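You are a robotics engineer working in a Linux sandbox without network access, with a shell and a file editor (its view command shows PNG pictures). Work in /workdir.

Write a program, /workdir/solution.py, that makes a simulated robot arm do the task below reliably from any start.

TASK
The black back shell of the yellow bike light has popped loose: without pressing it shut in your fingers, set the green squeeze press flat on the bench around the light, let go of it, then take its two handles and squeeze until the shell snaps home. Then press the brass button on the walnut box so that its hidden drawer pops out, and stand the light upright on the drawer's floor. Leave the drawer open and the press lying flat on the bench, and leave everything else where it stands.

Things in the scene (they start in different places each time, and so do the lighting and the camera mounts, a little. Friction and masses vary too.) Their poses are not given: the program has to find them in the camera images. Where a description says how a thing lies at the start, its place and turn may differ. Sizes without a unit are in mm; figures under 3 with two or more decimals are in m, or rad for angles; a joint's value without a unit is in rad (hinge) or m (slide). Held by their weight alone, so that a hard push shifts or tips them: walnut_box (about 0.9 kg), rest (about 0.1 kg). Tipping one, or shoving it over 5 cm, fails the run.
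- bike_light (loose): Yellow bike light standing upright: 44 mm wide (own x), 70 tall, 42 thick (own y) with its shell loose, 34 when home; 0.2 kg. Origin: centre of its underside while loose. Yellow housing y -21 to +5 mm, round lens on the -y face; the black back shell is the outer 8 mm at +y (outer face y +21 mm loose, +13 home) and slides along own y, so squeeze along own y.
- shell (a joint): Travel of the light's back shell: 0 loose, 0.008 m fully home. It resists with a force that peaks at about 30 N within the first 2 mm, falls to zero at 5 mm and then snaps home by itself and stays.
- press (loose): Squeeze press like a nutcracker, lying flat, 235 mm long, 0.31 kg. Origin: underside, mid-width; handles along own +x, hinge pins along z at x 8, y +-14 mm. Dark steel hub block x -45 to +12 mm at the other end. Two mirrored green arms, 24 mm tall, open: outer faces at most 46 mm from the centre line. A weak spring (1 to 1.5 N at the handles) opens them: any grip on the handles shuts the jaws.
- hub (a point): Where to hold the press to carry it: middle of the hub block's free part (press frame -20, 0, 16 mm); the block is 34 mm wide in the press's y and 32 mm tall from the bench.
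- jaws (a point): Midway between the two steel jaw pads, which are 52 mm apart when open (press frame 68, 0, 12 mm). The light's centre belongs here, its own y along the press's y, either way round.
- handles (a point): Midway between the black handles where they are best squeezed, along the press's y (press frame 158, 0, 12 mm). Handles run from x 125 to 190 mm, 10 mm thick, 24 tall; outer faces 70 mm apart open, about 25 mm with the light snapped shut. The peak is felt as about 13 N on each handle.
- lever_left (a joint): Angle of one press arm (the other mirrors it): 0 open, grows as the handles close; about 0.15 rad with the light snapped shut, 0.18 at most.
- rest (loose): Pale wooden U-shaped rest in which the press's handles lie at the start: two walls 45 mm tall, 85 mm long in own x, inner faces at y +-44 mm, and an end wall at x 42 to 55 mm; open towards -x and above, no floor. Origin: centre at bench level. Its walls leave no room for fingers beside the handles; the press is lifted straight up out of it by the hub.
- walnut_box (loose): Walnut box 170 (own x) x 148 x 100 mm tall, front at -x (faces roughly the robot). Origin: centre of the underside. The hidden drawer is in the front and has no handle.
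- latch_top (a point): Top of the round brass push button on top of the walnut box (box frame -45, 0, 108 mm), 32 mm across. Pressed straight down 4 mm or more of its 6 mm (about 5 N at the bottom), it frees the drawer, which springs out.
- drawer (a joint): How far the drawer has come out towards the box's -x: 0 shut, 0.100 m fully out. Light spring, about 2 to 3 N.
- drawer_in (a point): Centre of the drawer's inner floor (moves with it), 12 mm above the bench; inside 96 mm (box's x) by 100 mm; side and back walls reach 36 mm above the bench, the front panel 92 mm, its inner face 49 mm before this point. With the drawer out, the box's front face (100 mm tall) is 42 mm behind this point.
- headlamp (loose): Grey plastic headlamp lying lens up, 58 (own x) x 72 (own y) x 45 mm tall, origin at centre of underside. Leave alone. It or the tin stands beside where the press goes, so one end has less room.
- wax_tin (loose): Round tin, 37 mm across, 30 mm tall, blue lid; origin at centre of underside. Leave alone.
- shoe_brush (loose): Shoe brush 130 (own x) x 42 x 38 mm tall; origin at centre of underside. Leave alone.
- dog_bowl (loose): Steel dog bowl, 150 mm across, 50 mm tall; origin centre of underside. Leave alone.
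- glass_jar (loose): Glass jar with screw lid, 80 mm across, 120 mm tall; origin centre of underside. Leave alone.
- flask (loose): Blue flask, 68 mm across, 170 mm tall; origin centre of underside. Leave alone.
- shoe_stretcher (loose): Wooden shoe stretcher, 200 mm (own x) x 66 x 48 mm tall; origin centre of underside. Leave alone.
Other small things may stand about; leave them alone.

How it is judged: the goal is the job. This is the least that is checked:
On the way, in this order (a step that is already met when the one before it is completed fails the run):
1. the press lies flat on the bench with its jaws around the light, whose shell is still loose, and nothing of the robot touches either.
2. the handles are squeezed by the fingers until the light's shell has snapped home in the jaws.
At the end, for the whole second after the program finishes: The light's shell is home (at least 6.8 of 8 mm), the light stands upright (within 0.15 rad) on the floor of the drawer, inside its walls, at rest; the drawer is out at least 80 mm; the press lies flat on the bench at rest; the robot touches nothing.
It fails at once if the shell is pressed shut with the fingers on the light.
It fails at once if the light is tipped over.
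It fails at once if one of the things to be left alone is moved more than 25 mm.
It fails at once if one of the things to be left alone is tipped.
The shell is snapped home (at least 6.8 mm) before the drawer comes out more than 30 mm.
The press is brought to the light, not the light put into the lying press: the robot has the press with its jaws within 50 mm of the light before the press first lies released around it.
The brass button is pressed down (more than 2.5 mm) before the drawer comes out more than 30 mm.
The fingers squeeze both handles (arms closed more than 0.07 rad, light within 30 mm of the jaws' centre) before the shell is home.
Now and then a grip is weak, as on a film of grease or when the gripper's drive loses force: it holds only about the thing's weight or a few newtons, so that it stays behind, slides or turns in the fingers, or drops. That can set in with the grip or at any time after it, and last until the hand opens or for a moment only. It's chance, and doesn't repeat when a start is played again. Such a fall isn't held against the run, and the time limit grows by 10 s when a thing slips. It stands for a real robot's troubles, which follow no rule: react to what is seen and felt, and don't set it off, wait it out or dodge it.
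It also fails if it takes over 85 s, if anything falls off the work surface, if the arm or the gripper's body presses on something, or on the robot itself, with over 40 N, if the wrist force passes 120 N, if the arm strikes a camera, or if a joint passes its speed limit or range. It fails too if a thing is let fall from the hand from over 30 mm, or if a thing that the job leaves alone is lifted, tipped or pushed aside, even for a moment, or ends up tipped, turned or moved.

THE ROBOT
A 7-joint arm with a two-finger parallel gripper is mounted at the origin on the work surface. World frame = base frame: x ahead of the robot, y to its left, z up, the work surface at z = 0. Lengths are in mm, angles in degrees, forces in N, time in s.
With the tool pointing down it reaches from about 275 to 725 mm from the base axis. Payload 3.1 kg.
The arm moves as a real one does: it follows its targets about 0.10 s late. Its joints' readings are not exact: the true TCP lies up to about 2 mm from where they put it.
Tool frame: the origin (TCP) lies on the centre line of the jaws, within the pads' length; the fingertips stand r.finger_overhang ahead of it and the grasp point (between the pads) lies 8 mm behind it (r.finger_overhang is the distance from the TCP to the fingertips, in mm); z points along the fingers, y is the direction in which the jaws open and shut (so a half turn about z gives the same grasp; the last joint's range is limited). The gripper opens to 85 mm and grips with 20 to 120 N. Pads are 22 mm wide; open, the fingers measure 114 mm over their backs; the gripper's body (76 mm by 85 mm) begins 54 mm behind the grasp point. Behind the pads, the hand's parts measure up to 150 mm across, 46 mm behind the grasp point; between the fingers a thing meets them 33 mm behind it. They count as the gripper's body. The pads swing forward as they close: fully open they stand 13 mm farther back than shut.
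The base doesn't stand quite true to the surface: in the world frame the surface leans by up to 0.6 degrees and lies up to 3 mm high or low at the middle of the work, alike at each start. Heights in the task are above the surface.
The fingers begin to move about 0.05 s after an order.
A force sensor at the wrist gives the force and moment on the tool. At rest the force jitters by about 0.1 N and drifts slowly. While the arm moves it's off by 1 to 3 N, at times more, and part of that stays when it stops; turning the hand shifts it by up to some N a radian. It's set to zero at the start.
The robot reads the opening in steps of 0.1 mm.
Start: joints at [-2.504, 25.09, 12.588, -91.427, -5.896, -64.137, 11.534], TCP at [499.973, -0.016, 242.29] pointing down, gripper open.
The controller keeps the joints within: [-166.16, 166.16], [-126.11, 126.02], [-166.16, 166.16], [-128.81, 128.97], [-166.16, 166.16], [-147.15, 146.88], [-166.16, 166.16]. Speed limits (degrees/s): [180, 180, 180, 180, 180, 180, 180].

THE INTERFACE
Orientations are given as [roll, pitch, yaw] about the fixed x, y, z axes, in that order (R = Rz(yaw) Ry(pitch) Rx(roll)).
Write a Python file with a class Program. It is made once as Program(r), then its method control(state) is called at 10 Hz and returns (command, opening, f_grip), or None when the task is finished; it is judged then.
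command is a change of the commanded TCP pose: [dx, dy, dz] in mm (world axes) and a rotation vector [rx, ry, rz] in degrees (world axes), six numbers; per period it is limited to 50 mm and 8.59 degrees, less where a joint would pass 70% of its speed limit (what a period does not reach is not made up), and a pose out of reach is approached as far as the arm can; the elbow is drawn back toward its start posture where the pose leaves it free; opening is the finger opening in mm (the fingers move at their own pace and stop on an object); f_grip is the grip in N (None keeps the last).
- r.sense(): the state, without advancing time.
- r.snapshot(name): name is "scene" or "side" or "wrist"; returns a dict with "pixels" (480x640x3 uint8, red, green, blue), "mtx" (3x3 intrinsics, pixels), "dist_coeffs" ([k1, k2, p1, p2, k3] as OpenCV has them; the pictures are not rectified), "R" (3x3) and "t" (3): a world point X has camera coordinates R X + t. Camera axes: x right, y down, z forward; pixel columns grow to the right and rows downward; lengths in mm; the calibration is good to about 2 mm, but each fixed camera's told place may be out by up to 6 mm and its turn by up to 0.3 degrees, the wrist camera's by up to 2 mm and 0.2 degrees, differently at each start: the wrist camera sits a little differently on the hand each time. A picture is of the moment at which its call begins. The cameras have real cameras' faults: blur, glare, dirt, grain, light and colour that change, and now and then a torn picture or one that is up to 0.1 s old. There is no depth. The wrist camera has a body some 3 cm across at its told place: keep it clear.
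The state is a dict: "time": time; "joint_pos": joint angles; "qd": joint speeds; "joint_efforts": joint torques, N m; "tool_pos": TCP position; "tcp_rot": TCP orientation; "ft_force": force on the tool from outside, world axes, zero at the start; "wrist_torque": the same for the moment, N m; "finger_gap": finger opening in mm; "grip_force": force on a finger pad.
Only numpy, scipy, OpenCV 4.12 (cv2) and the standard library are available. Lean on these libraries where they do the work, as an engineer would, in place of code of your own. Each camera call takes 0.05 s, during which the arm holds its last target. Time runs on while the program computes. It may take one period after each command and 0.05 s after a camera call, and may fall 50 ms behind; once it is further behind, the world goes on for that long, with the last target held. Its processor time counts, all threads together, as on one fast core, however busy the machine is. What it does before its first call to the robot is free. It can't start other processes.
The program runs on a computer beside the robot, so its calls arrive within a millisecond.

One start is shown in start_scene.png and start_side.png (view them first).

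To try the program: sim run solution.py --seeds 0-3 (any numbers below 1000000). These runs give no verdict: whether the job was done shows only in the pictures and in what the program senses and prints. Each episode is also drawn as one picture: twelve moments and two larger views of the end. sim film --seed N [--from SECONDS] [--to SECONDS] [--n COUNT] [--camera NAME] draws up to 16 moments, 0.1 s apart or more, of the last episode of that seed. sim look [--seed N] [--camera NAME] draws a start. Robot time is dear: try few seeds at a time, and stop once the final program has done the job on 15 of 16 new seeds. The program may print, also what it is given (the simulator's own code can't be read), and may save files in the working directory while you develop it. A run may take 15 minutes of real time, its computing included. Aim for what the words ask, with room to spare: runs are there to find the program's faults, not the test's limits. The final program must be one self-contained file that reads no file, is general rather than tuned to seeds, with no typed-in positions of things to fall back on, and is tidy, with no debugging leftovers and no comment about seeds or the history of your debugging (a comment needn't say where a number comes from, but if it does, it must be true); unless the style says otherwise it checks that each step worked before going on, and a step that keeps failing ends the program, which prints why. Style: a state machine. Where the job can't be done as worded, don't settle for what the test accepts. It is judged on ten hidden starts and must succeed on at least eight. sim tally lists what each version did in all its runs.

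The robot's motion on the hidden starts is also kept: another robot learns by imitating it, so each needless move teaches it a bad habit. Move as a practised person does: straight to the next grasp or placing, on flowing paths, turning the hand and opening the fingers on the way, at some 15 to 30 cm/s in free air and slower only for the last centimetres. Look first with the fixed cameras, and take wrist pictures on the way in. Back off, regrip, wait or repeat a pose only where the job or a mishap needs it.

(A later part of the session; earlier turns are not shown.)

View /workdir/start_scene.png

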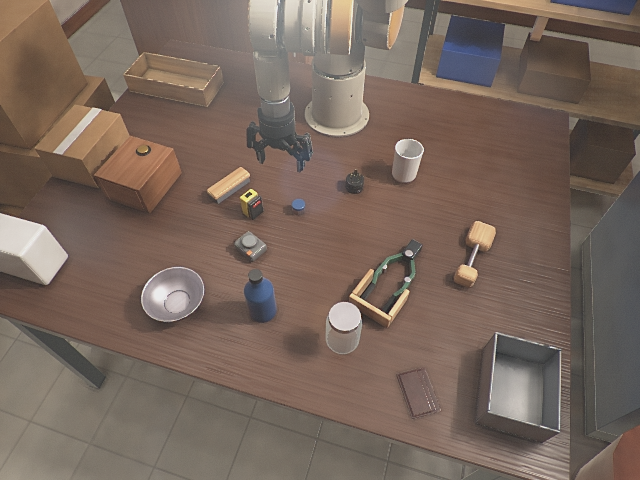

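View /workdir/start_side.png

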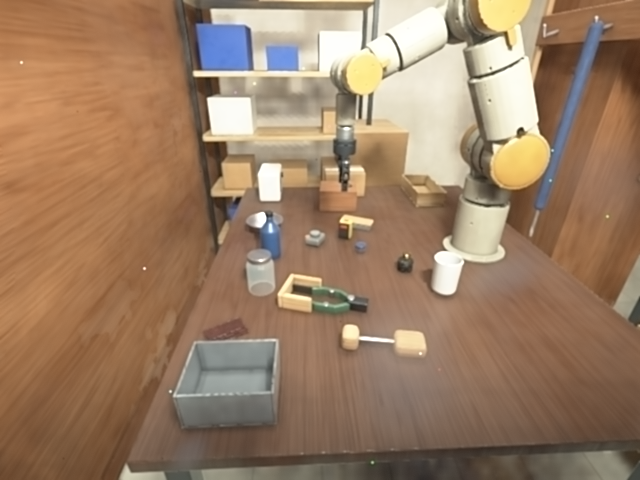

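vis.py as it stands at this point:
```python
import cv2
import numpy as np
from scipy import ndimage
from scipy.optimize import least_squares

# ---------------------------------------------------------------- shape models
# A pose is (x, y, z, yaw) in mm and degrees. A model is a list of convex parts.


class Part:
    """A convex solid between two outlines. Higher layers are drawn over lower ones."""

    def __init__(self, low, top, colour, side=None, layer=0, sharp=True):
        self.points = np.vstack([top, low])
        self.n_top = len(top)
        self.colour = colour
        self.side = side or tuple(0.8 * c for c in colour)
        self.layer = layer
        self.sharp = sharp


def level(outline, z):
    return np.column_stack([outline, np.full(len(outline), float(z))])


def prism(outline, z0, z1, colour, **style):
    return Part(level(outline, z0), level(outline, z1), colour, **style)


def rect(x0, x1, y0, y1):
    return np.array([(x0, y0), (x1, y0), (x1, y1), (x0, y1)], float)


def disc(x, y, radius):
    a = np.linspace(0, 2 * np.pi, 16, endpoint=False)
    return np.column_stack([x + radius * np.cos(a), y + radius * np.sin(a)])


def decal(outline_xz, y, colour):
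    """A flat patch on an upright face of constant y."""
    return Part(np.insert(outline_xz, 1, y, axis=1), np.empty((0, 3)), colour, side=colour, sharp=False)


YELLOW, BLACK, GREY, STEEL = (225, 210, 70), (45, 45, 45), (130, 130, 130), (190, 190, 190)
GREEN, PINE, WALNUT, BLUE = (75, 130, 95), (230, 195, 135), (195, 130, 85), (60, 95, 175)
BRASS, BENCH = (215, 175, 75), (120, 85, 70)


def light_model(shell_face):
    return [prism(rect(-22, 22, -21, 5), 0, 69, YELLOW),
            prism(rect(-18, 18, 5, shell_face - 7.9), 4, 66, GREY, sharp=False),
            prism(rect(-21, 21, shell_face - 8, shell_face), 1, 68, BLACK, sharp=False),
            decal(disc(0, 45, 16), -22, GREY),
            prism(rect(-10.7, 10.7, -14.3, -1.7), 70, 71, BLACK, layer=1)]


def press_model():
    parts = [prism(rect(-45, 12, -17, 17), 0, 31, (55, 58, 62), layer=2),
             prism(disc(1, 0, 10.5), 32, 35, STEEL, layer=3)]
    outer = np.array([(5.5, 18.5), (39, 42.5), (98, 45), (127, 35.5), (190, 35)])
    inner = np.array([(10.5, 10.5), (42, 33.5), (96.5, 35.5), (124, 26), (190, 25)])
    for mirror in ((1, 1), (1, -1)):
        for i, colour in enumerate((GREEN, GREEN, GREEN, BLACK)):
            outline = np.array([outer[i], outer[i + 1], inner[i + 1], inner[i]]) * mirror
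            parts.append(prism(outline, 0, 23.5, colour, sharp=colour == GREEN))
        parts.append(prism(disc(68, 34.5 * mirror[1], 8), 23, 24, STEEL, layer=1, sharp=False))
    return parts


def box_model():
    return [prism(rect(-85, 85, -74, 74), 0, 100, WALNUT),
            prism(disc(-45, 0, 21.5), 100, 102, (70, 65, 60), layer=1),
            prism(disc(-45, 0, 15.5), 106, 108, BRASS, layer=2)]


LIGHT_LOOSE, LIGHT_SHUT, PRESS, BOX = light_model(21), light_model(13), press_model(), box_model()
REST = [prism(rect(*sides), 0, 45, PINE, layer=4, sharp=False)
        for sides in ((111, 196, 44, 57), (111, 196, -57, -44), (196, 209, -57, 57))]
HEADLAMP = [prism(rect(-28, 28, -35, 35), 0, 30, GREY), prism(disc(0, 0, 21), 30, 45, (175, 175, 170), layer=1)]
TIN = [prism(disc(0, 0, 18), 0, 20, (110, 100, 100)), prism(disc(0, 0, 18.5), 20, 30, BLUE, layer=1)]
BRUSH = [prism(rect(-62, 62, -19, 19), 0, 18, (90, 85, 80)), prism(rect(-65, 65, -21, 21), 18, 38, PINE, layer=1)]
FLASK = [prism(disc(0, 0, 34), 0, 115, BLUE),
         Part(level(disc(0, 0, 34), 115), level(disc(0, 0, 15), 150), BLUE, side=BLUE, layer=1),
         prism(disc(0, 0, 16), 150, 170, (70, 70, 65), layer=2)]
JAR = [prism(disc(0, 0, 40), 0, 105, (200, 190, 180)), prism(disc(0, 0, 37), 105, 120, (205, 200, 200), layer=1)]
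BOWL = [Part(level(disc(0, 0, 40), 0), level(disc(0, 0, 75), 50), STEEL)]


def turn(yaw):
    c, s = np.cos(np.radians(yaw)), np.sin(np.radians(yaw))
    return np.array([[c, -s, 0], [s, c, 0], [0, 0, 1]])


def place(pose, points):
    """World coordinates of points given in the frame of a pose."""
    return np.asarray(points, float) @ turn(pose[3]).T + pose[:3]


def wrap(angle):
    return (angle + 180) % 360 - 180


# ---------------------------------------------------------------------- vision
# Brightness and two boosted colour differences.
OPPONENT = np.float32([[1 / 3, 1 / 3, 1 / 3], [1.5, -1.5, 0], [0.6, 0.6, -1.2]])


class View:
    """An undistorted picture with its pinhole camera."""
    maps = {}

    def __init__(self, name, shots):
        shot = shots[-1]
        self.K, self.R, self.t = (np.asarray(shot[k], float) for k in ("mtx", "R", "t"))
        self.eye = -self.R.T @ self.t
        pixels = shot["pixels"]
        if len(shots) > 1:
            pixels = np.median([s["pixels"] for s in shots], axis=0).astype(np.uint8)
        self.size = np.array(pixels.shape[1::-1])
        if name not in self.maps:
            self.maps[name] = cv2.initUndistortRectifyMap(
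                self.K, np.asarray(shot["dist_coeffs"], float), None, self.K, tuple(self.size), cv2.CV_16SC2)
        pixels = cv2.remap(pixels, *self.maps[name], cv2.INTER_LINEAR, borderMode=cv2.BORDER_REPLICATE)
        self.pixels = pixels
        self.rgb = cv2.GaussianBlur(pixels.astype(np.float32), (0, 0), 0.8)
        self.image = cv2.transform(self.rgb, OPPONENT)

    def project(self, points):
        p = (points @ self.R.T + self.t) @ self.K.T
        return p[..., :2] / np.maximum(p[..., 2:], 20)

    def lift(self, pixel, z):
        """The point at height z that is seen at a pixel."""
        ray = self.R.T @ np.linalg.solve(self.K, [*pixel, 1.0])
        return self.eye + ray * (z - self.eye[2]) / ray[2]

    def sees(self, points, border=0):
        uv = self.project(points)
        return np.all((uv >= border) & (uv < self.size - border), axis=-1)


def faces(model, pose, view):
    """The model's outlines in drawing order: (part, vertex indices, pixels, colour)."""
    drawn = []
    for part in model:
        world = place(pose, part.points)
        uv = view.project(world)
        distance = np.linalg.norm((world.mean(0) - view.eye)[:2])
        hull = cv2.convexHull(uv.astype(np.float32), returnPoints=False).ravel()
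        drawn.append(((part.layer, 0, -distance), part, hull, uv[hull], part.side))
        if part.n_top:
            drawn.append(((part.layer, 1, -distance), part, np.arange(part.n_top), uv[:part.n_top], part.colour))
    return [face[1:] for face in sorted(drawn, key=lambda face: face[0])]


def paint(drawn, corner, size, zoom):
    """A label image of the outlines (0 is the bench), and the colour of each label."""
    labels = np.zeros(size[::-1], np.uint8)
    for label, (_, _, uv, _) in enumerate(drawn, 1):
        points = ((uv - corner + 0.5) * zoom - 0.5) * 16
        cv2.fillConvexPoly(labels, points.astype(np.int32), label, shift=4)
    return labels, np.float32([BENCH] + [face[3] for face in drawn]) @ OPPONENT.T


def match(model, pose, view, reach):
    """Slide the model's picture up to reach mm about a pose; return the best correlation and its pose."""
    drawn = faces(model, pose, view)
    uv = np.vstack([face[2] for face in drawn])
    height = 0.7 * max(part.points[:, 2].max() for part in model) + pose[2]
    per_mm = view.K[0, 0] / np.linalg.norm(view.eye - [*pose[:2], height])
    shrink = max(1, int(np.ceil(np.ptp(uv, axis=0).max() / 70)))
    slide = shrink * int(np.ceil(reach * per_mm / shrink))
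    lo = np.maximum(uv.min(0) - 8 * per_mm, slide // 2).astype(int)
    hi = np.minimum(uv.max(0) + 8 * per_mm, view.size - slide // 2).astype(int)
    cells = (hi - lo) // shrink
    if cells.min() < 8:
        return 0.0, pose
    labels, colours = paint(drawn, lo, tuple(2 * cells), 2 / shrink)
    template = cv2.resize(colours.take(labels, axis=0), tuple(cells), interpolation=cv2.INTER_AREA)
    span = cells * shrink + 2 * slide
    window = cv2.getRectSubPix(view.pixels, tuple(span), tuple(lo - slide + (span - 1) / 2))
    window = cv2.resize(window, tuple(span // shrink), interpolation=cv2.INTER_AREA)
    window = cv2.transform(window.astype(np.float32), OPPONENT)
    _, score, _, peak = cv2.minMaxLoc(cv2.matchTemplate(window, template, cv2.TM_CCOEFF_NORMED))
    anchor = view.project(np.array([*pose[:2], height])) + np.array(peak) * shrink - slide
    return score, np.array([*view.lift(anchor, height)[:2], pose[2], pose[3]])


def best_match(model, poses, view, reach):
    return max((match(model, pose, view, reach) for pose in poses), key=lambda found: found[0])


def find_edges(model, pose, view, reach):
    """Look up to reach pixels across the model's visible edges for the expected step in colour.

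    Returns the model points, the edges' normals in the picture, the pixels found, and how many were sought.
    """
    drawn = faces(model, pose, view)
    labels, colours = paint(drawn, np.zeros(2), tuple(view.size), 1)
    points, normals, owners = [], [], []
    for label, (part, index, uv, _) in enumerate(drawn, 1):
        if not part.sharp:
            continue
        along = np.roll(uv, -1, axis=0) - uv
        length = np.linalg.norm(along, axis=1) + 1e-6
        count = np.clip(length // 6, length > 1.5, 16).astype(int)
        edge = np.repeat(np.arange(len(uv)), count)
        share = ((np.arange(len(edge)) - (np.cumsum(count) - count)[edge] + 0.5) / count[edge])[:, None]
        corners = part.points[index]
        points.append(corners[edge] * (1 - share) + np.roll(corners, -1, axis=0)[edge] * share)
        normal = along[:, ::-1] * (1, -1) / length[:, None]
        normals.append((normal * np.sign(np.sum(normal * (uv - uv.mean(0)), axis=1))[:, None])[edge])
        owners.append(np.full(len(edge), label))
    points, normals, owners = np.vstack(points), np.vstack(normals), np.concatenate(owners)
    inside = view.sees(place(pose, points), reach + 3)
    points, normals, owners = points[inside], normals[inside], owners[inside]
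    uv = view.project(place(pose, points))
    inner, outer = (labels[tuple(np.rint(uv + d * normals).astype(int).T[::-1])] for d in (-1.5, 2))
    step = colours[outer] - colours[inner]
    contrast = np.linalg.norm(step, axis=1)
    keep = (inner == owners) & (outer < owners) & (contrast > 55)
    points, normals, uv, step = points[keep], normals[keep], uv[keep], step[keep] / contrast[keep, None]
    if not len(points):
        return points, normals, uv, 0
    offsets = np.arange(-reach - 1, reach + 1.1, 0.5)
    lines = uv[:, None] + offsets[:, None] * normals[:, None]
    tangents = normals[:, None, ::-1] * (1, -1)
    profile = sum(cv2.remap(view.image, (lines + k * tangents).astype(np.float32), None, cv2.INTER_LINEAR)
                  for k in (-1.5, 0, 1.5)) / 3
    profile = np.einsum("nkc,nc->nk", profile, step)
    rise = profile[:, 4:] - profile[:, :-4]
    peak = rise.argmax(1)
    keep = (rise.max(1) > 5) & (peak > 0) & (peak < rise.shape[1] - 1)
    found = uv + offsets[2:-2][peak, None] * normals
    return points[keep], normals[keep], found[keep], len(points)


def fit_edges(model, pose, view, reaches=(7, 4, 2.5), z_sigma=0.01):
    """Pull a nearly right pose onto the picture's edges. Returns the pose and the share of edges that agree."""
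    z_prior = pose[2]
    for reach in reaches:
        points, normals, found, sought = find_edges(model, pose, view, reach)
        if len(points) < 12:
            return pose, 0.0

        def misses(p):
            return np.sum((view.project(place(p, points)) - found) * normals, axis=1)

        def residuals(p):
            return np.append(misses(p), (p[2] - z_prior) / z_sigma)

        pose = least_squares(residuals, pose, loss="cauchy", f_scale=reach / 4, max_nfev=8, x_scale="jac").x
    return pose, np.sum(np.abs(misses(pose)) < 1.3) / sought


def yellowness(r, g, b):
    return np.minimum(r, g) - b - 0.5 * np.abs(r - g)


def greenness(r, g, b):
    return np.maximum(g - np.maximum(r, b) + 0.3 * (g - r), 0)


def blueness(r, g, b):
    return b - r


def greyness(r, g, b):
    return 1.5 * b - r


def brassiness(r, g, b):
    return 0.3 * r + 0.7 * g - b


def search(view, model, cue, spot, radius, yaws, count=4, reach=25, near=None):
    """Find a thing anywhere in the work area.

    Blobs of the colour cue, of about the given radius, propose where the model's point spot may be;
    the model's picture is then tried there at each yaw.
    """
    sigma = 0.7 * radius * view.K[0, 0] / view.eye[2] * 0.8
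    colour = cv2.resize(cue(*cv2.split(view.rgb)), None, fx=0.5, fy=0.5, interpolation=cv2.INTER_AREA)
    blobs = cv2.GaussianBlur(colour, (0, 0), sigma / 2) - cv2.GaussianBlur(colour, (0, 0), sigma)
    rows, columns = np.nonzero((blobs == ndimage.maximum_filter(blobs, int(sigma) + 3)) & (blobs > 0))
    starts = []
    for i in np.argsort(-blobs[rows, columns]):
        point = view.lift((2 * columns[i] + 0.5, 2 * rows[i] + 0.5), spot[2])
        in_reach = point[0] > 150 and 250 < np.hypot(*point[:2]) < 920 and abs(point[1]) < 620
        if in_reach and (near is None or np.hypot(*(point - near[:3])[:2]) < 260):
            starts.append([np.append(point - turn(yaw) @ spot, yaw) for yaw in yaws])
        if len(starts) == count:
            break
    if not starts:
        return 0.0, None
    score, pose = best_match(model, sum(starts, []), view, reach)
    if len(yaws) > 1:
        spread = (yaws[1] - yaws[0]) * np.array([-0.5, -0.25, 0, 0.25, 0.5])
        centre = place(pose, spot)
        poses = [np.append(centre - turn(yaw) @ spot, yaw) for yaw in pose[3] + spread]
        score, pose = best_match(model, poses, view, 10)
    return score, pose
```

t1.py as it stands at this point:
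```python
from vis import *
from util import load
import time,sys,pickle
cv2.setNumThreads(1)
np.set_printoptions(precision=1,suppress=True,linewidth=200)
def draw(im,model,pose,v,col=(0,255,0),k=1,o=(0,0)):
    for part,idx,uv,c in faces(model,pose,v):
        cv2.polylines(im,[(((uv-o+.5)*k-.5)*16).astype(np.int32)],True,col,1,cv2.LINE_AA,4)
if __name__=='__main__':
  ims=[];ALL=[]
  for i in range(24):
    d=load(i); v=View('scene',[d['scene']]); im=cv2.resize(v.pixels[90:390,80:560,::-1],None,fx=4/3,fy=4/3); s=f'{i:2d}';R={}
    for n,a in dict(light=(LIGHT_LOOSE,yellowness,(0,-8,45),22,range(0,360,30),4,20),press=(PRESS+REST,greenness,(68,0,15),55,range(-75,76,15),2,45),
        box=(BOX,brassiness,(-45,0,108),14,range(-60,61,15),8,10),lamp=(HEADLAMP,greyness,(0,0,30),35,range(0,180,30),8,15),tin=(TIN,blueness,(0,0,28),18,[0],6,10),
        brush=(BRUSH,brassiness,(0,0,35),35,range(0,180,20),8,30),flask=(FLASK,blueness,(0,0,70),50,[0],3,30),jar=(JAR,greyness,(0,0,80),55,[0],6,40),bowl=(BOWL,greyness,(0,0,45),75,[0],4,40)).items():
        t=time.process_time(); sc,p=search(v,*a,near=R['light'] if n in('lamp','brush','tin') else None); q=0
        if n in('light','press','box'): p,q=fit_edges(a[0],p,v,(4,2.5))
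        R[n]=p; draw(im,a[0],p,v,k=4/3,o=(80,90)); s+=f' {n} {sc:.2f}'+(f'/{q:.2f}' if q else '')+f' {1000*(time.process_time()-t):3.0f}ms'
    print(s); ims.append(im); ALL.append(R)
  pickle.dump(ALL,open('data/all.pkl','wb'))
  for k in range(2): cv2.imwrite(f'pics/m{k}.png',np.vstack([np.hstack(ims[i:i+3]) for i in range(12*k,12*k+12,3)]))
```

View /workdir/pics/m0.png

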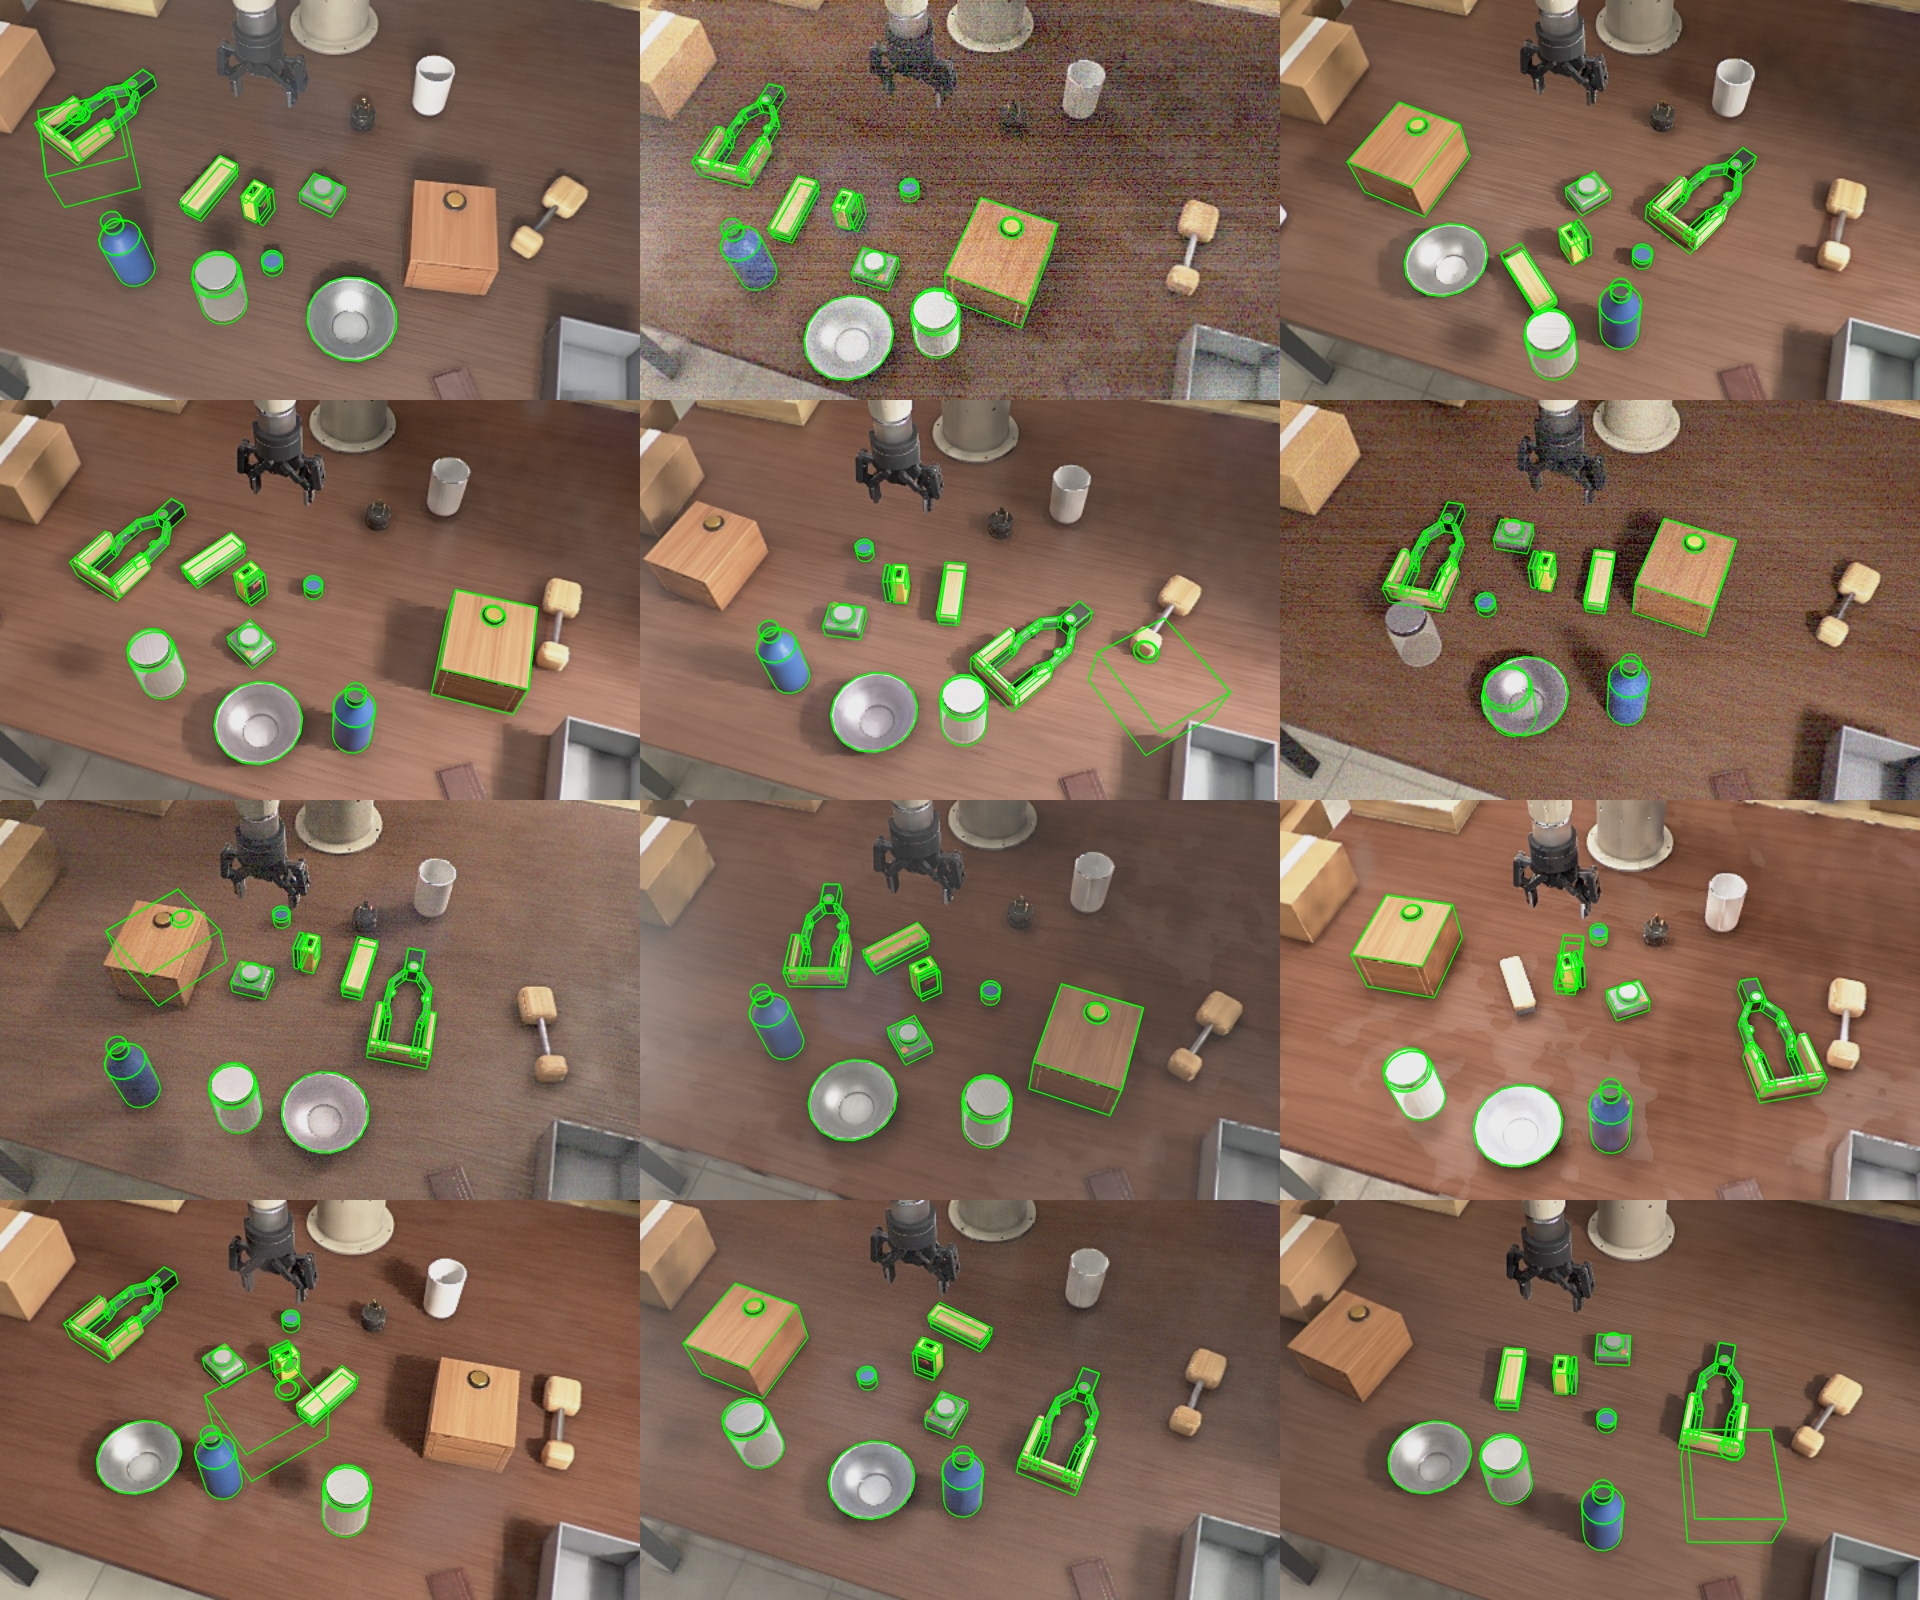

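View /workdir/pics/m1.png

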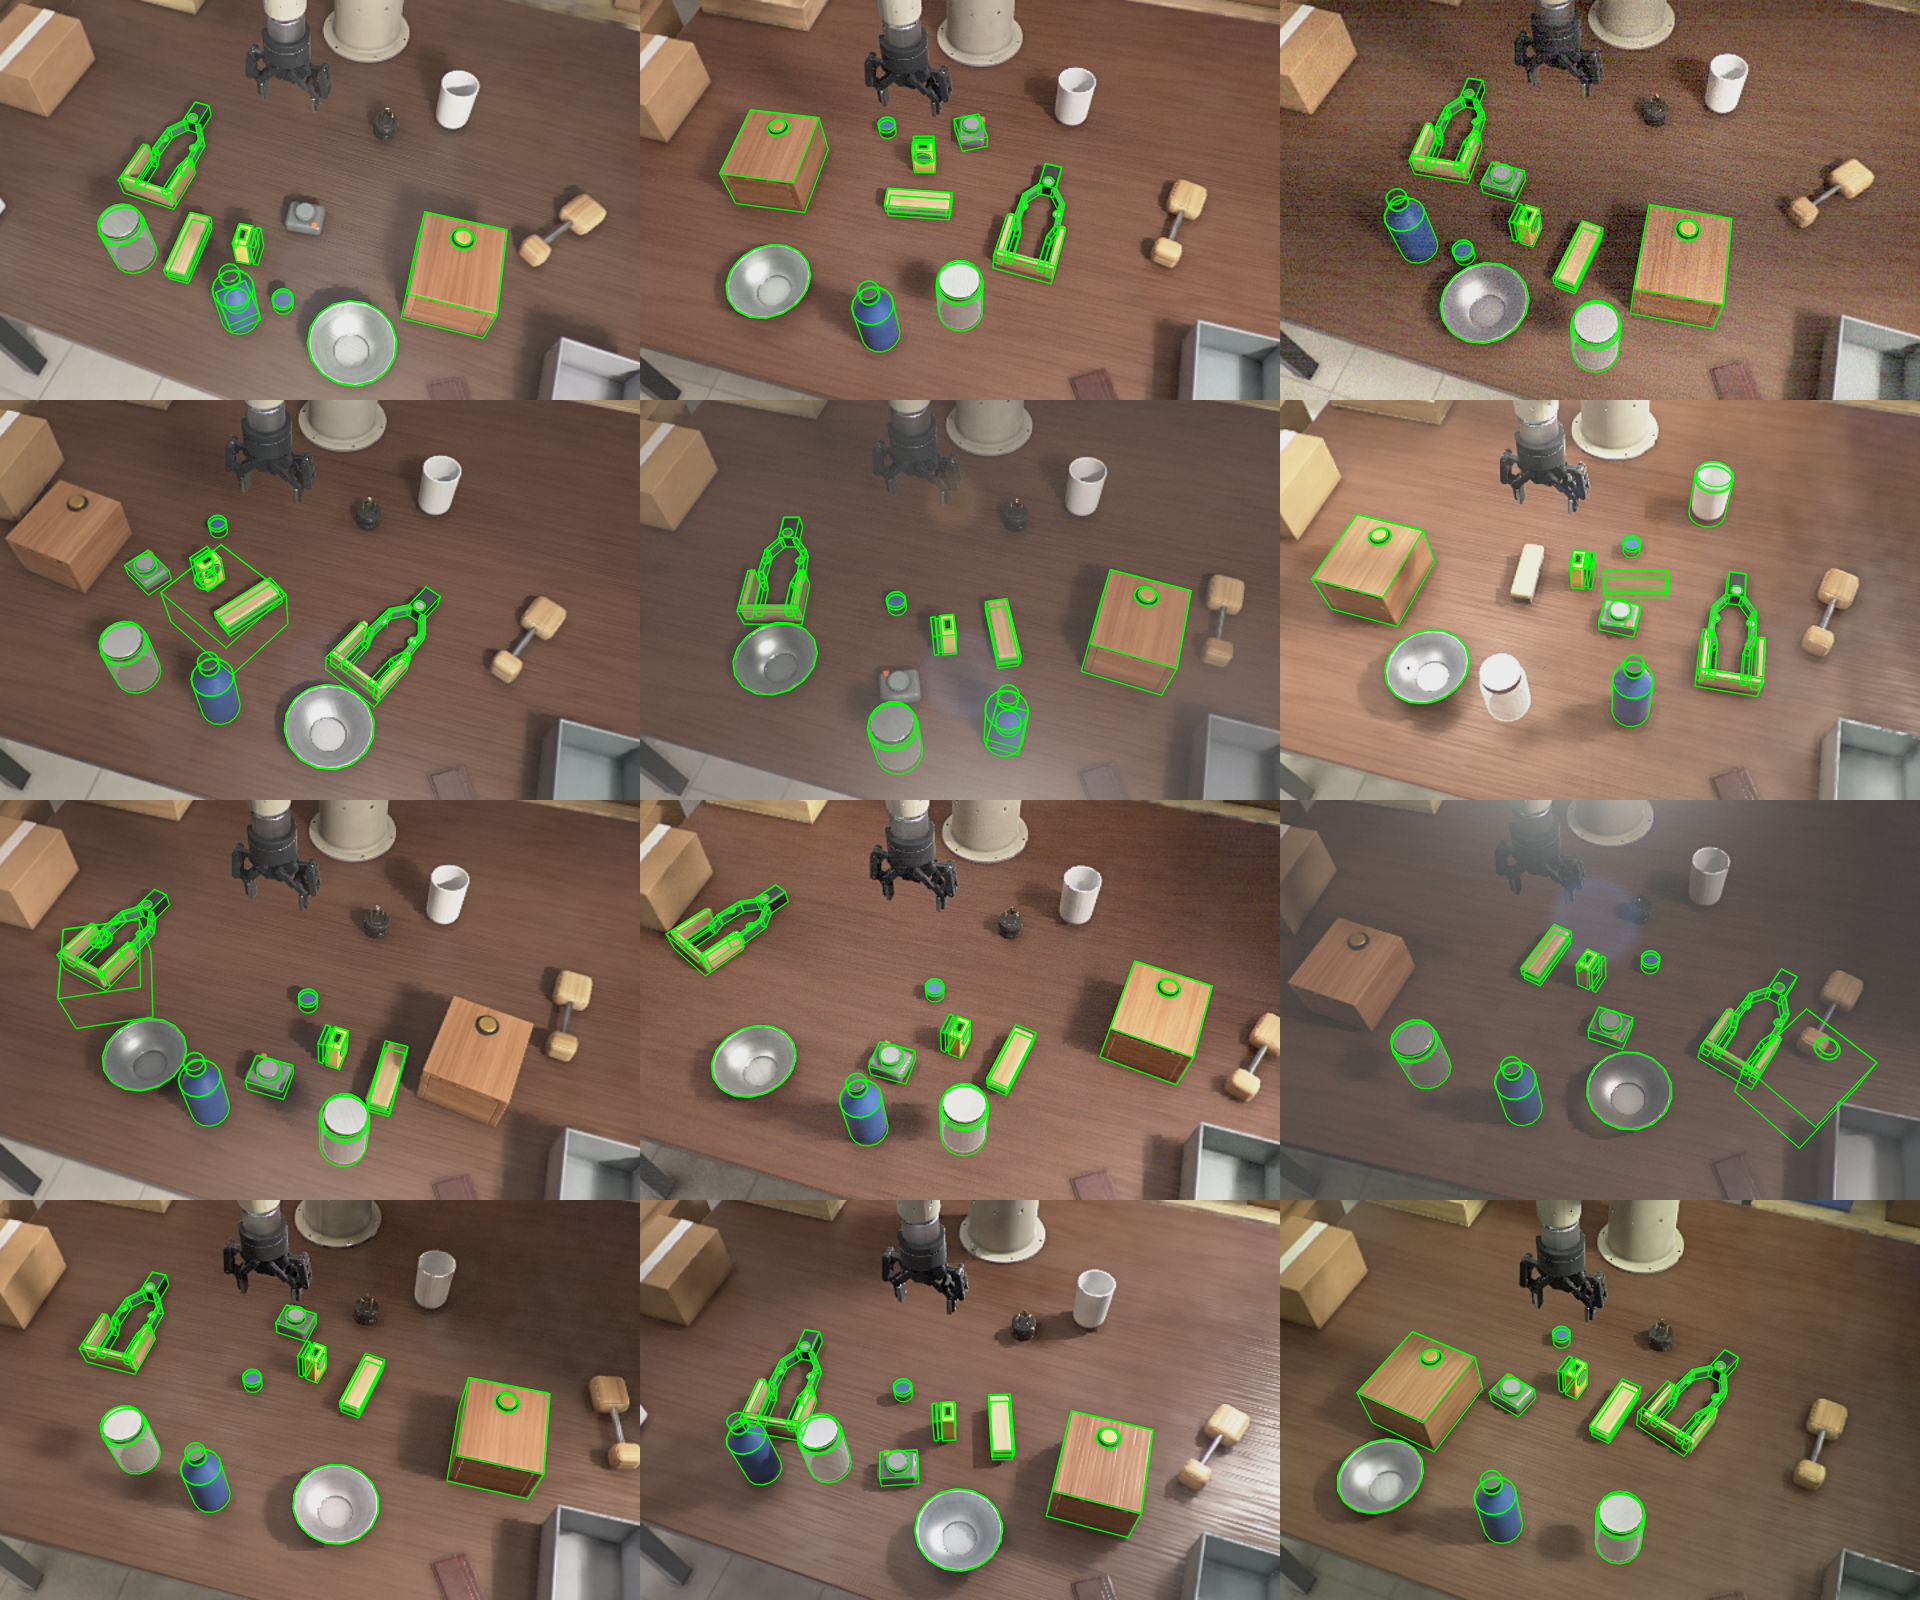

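```bash
cd /workdir; python3 - <<'E'
s=open('vis.py').read()
s=s[:s.index('def yellowness')]+'''def blob_map(view, colour, radius):
    """Response to patches of about radius mm that stand out in a one-channel image."""
    sigma = 0.28 * radius * view.K[0, 0] / view.eye[2]
    colour = cv2.pyrDown(colour)
    return cv2.pyrUp(cv2.GaussianBlur(colour, (0, 0), sigma) - cv2.GaussianBlur(colour, (0, 0), 2 * sigma))


def cue_map(view, cue, radius):
    r, g, b = cv2.split(view.rgb)
    if cue == "ring":
        size = radius * view.K[0, 0] / view.eye[2]
        kernel = np.zeros((2 * int(size) + 7,) * 2, np.float32)
        cv2.circle(kernel, (len(kernel) // 2,) * 2, round(size), 1, 2)
        score = cv2.matchTemplate(-r, cv2.GaussianBlur(kernel, (0, 0), 1), cv2.TM_CCOEFF_NORMED)
        return np.pad(score, len(kernel) // 2)
    colour = {"yellow": lambda: np.minimum(r, g) - b - 0.5 * np.abs(r - g),
              "green": lambda: np.maximum(g - np.maximum(r, b) + 0.3 * (g - r), 0),
              "blue": lambda: b - r,
              "grey": lambda: 1.5 * b - r,
              "pale": lambda: g}[cue]()
    return blob_map(view, colour, radius)


@dataclass
class Sought:
    """How to look for a thing: a cue of some radius marks the model's point spot, to within reach mm."""
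    model: list
    cue: str
    radius: float
    spot: tuple
    reach: float
    yaws: range = range(1)
    tries: int = 6


def search(view, sought, allowed):
    """Try the model at each yaw on the best cues whose places are allowed. Returns the score and the pose."""
    cues = cue_map(view, sought.cue, sought.radius)
    spacing = 2 * int(0.4 * sought.radius * view.K[0, 0] / view.eye[2]) + 5
    rows, columns = np.nonzero((cues == cv2.dilate(cues, np.ones((spacing, spacing)))) & (cues > 0))
    order = np.argsort(-cues[rows, columns])
    points = (view.lift((columns[i], rows[i]), sought.spot[2]) for i in order)
    points = list(islice(filter(allowed, points), sought.tries))
    if not points:
        return 0.0, None

    def about(point, yaws):
        return [np.append(point - turn(yaw) @ sought.spot, yaw) for yaw in yaws]

    poses = [pose for point in points for pose in about(point, sought.yaws)]
    score, pose = best_match(sought.model, poses, view, sought.reach)
    if len(sought.yaws) > 1:
        yaws = pose[3] + sought.yaws.step * np.linspace(-0.5, 0.5, 5)
        score, pose = best_match(sought.model, about(place(pose, sought.spot), yaws), view, 10)
    return score, pose


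SOUGHT = {
    "light": Sought(LIGHT_LOOSE, "yellow", 22, (0, -8, 45), 20, range(0, 360, 30), 4),
    "press": Sought(PRESS + REST, "green", 55, (68, 0, 15), 45, range(-90, 91, 15), 2),
    "box": Sought(BOX, "ring", 18, (-45, 0, 104), 8, range(-75, 76, 15), 4),
    "flask": Sought(FLASK, "blue", 50, (0, 0, 70), 30),
    "bowl": Sought(BOWL, "grey", 75, (0, 0, 45), 40),
    "tin": Sought(TIN, "blue", 18, (0, 0, 28), 10),
    "headlamp": Sought(HEADLAMP, "grey", 35, (0, 0, 30), 15, range(0, 180, 30), 4),
    "brush": Sought(BRUSH, "pale", 35, (0, 0, 35), 30, range(0, 180, 20), 3),
    "jar": Sought(JAR, "grey", 55, (0, 0, 80), 40),
}
BESIDE_LIGHT = ("tin", "headlamp", "brush")


def in_work_area(point):
    return point[0] > 200 and np.hypot(*point[:2]) < 950 and abs(point[1]) < 620


def survey(view):
    """Scores and poses of all the things in a picture from the scene camera."""
    found, taken = {}, np.zeros(view.size[::-1], np.uint8)

    def allowed(point):
        column, row = np.minimum(view.project(point), view.size - 1).astype(int)
        far = name in BESIDE_LIGHT and np.hypot(*(point[:2] - found["light"][1][:2])) > 260
        return in_work_area(point) and not far and not taken[row, column]

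    for name, sought in SOUGHT.items():
        score, pose = search(view, sought, allowed)
        if score > 0.4:
            found[name] = score, pose
            taken |= paint(faces(sought.model, pose, view), np.zeros(2), tuple(view.size), 1)[0]
        elif name == "light":
            break
    return found
'''
s=s.replace('import cv2\n','from dataclasses import dataclass\nfrom itertools import islice\n\nimport cv2\n',1).replace('from scipy import ndimage\n','')
open('vis.py','w').write(s)
s=open('t1.py').read()
s=s[:s.index("    for n,a in")]+'''    t=time.process_time(); F=survey(v); s+=f' {1000*(time.process_time()-t):3.0f}ms'
    for n,(sc,p) in F.items():
        q=0
        if n in('press','box'): p,q=fit_edges(SOUGHT[n].model,p,v,(4,2.5))
        R[n]=p; draw(im,SOUGHT[n].model,p,v,k=4/3,o=(80,90)); s+=f' {n} {sc:.2f}'+(f'/{q:.2f}' if q else '')
'''+s[s.index("    print(s)"):]
open('t1.py','w').write(s)
E
OMP_NUM_THREADS=1 python3 t1.py; cat > t2.py <<'E'
from vis import *
import pickle
np.set_printoptions(precision=0,suppress=True,linewidth=200)
for i,R in enumerate(pickle.load(open('data/all.pkl','rb'))):
    L=R['light'].copy(); az=np.degrees(np.arctan2(L[1],L[0]))
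    if abs(wrap(L[3]-az))>90: L[3]=wrap(L[3]+180)
    L[3]=wrap(L[3])
    s=f"{i:2d} r{np.hypot(*L[:2]):4.0f} az{az:4.0f} yaw{L[3]:4.0f} press{R['press'][[0,1,3]]} box{R['box'][[0,1,3]]}"
    for n in('headlamp','tin','brush','flask','jar','bowl'):
        if n not in R: continue
        q=(R[n][:3]-L[:3])@turn(L[3])
        if np.hypot(*q[:2])<230: s+=f" {n[:4]}({q[0]:.0f},{q[1]:.0f}"+(f",{(R[n][3]-L[3]+90)%180-90:.0f})" if n in('headlamp','brush') else ')')
    print(s)
E
python3 t2.py
```

```text
 0 316ms light 0.74 press 0.79/0.96 box 0.80/1.00 flask 0.85 bowl 0.76 tin 0.91 headlamp 0.74 brush 0.89 jar 0.83
 1 290ms light 0.64 press 0.72/0.95 box 0.74/1.00 flask 0.81 bowl 0.87 tin 0.78 headlamp 0.72 brush 0.79 jar 0.83
 2 302ms light 0.70 press 0.65/0.88 box 0.78/1.00 flask 0.79 bowl 0.80 tin 0.89 headlamp 0.73 brush 0.69 jar 0.83
 3 298ms light 0.64 press 0.76/1.00 box 0.69/1.00 flask 0.79 bowl 0.76 tin 0.91 headlamp 0.75 brush 0.70 jar 0.83
 4 291ms light 0.75 press 0.54/0.94 flask 0.84 bowl 0.77 tin 0.90 headlamp 0.77 brush 0.79 jar 0.79
 5 301ms light 0.74 press 0.75/0.94 box 0.78/1.00 flask 0.80 bowl 0.77 tin 0.88 headlamp 0.70 brush 0.83 jar 0.53
 6 290ms light 0.68 press 0.60/0.94 flask 0.82 bowl 0.80 tin 0.84 headlamp 0.69 brush 0.85 jar 0.81
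 7 298ms light 0.70 press 0.78/0.86 box 0.82/1.00 flask 0.87 bowl 0.84 tin 0.88 headlamp 0.75 brush 0.66 jar 0.82
 8 312ms light 0.70 press 0.71/0.87 flask 0.78 bowl 0.95 tin 0.87 headlamp 0.82 brush 0.58 jar 0.87
 9 289ms light 0.67 press 0.78/0.96 box 0.76/0.96 flask 0.84 bowl 0.83 tin 0.87 headlamp 0.75 brush 0.72 jar 0.83
10 309ms light 0.74 press 0.74/0.88 box 0.83/1.00 flask 0.83 bowl 0.84 tin 0.89 headlamp 0.75 brush 0.70 jar 0.83
11 295ms light 0.75 press 0.73/0.90 flask 0.79 bowl 0.79 tin 0.87 headlamp 0.68 brush 0.88 jar 0.83
12 319ms light 0.74 press 0.80/0.95 box 0.87/1.00 flask 0.81 bowl 0.82 tin 0.88 headlamp 0.67 brush 0.87 jar 0.86
13 295ms light 0.69 press 0.76/0.87 box 0.84/1.00 flask 0.86 bowl 0.84 tin 0.92 headlamp 0.73 brush 0.84 jar 0.82
14 308ms light 0.73 press 0.78/0.83 box 0.78/1.00 flask 0.83 bowl 0.77 tin 0.81 headlamp 0.72 brush 0.85 jar 0.82
15 299ms light 0.74 press 0.66/0.85 box 0.76/1.00 flask 0.86 bowl 0.77 tin 0.93 headlamp 0.78 brush 0.77 jar 0.86
16 301ms light 0.76 press 0.81/0.94 box 0.89/1.00 flask 0.80 bowl 0.68 tin 0.92 headlamp 0.52 brush 0.81 jar 0.68
17 285ms light 0.65 press 0.69/0.80 box 0.54/1.00 flask 0.80 bowl 0.79 tin 0.92 headlamp 0.75 brush 0.60 jar 0.79
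18 300ms light 0.78 press 0.79/0.96 box 0.87/1.00 flask 0.81 bowl 0.74 tin 0.89 headlamp 0.68 brush 0.70 jar 0.76
19 293ms light 0.68 press 0.72/0.96 box 0.75/1.00 flask 0.79 bowl 0.81 tin 0.88 headlamp 0.68 brush 0.81 jar 0.81
20 290ms light 0.58 press 0.73/0.88 box 0.81/1.00 flask 0.80 bowl 0.59 tin 0.88 headlamp 0.60 brush 0.81 jar 0.83
21 301ms light 0.71 press 0.77/0.95 box 0.79/1.00 flask 0.82 bowl 0.85 tin 0.87 headlamp 0.73 brush 0.87 jar 0.85
22 299ms light 0.66 press 0.52/1.00 box 0.70/1.00 flask 0.71 bowl 0.82 tin 0.88 headlamp 0.66 brush 0.79 jar 0.73
23 315ms light 0.69 press 0.69/0.92 box 0.71/1.00 flask 0.80 bowl 0.80 tin 0.87 headlamp 0.70 brush 0.85 jar 0.80
 0 r 579 az  -0 yaw -15 press[ 350. -366.  -25.] box[573. 358.   7.] head(-86,88,0) tin(89,83) brus(11,-110,0) jar(193,51)
 1 r 635 az  -9 yaw   0 press[ 410. -393.    1.] box[652. 212.  -5.] head(92,88,0) tin(-96,87) brus(19,-109,0) flas(162,-122)
 2 r 663 az   6 yaw  52 press[389. 320. -26.] box[ 582. -309.   -7.] head(-89,90,0) tin(89,90) brus(13,-110,-2) flas(181,-29) jar(154,-148)
 3 r 560 az  -6 yaw -30 press[ 437. -307.  -18.] box[588. 405.   1.] head(83,99,0) tin(-92,80) brus(11,-108,0)
Traceback (most recent call last):
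  File "/workdir/t2.py", line 8, in <module>
    s=f"{i:2d} r{np.hypot(*L[:2]):4.0f} az{az:4.0f} yaw{L[3]:4.0f} press{R['press'][[0,1,3]]} box{R['box'][[0,1,3]]}"
                                                                                                  ~^^^^^^^
KeyError: 'box'
```

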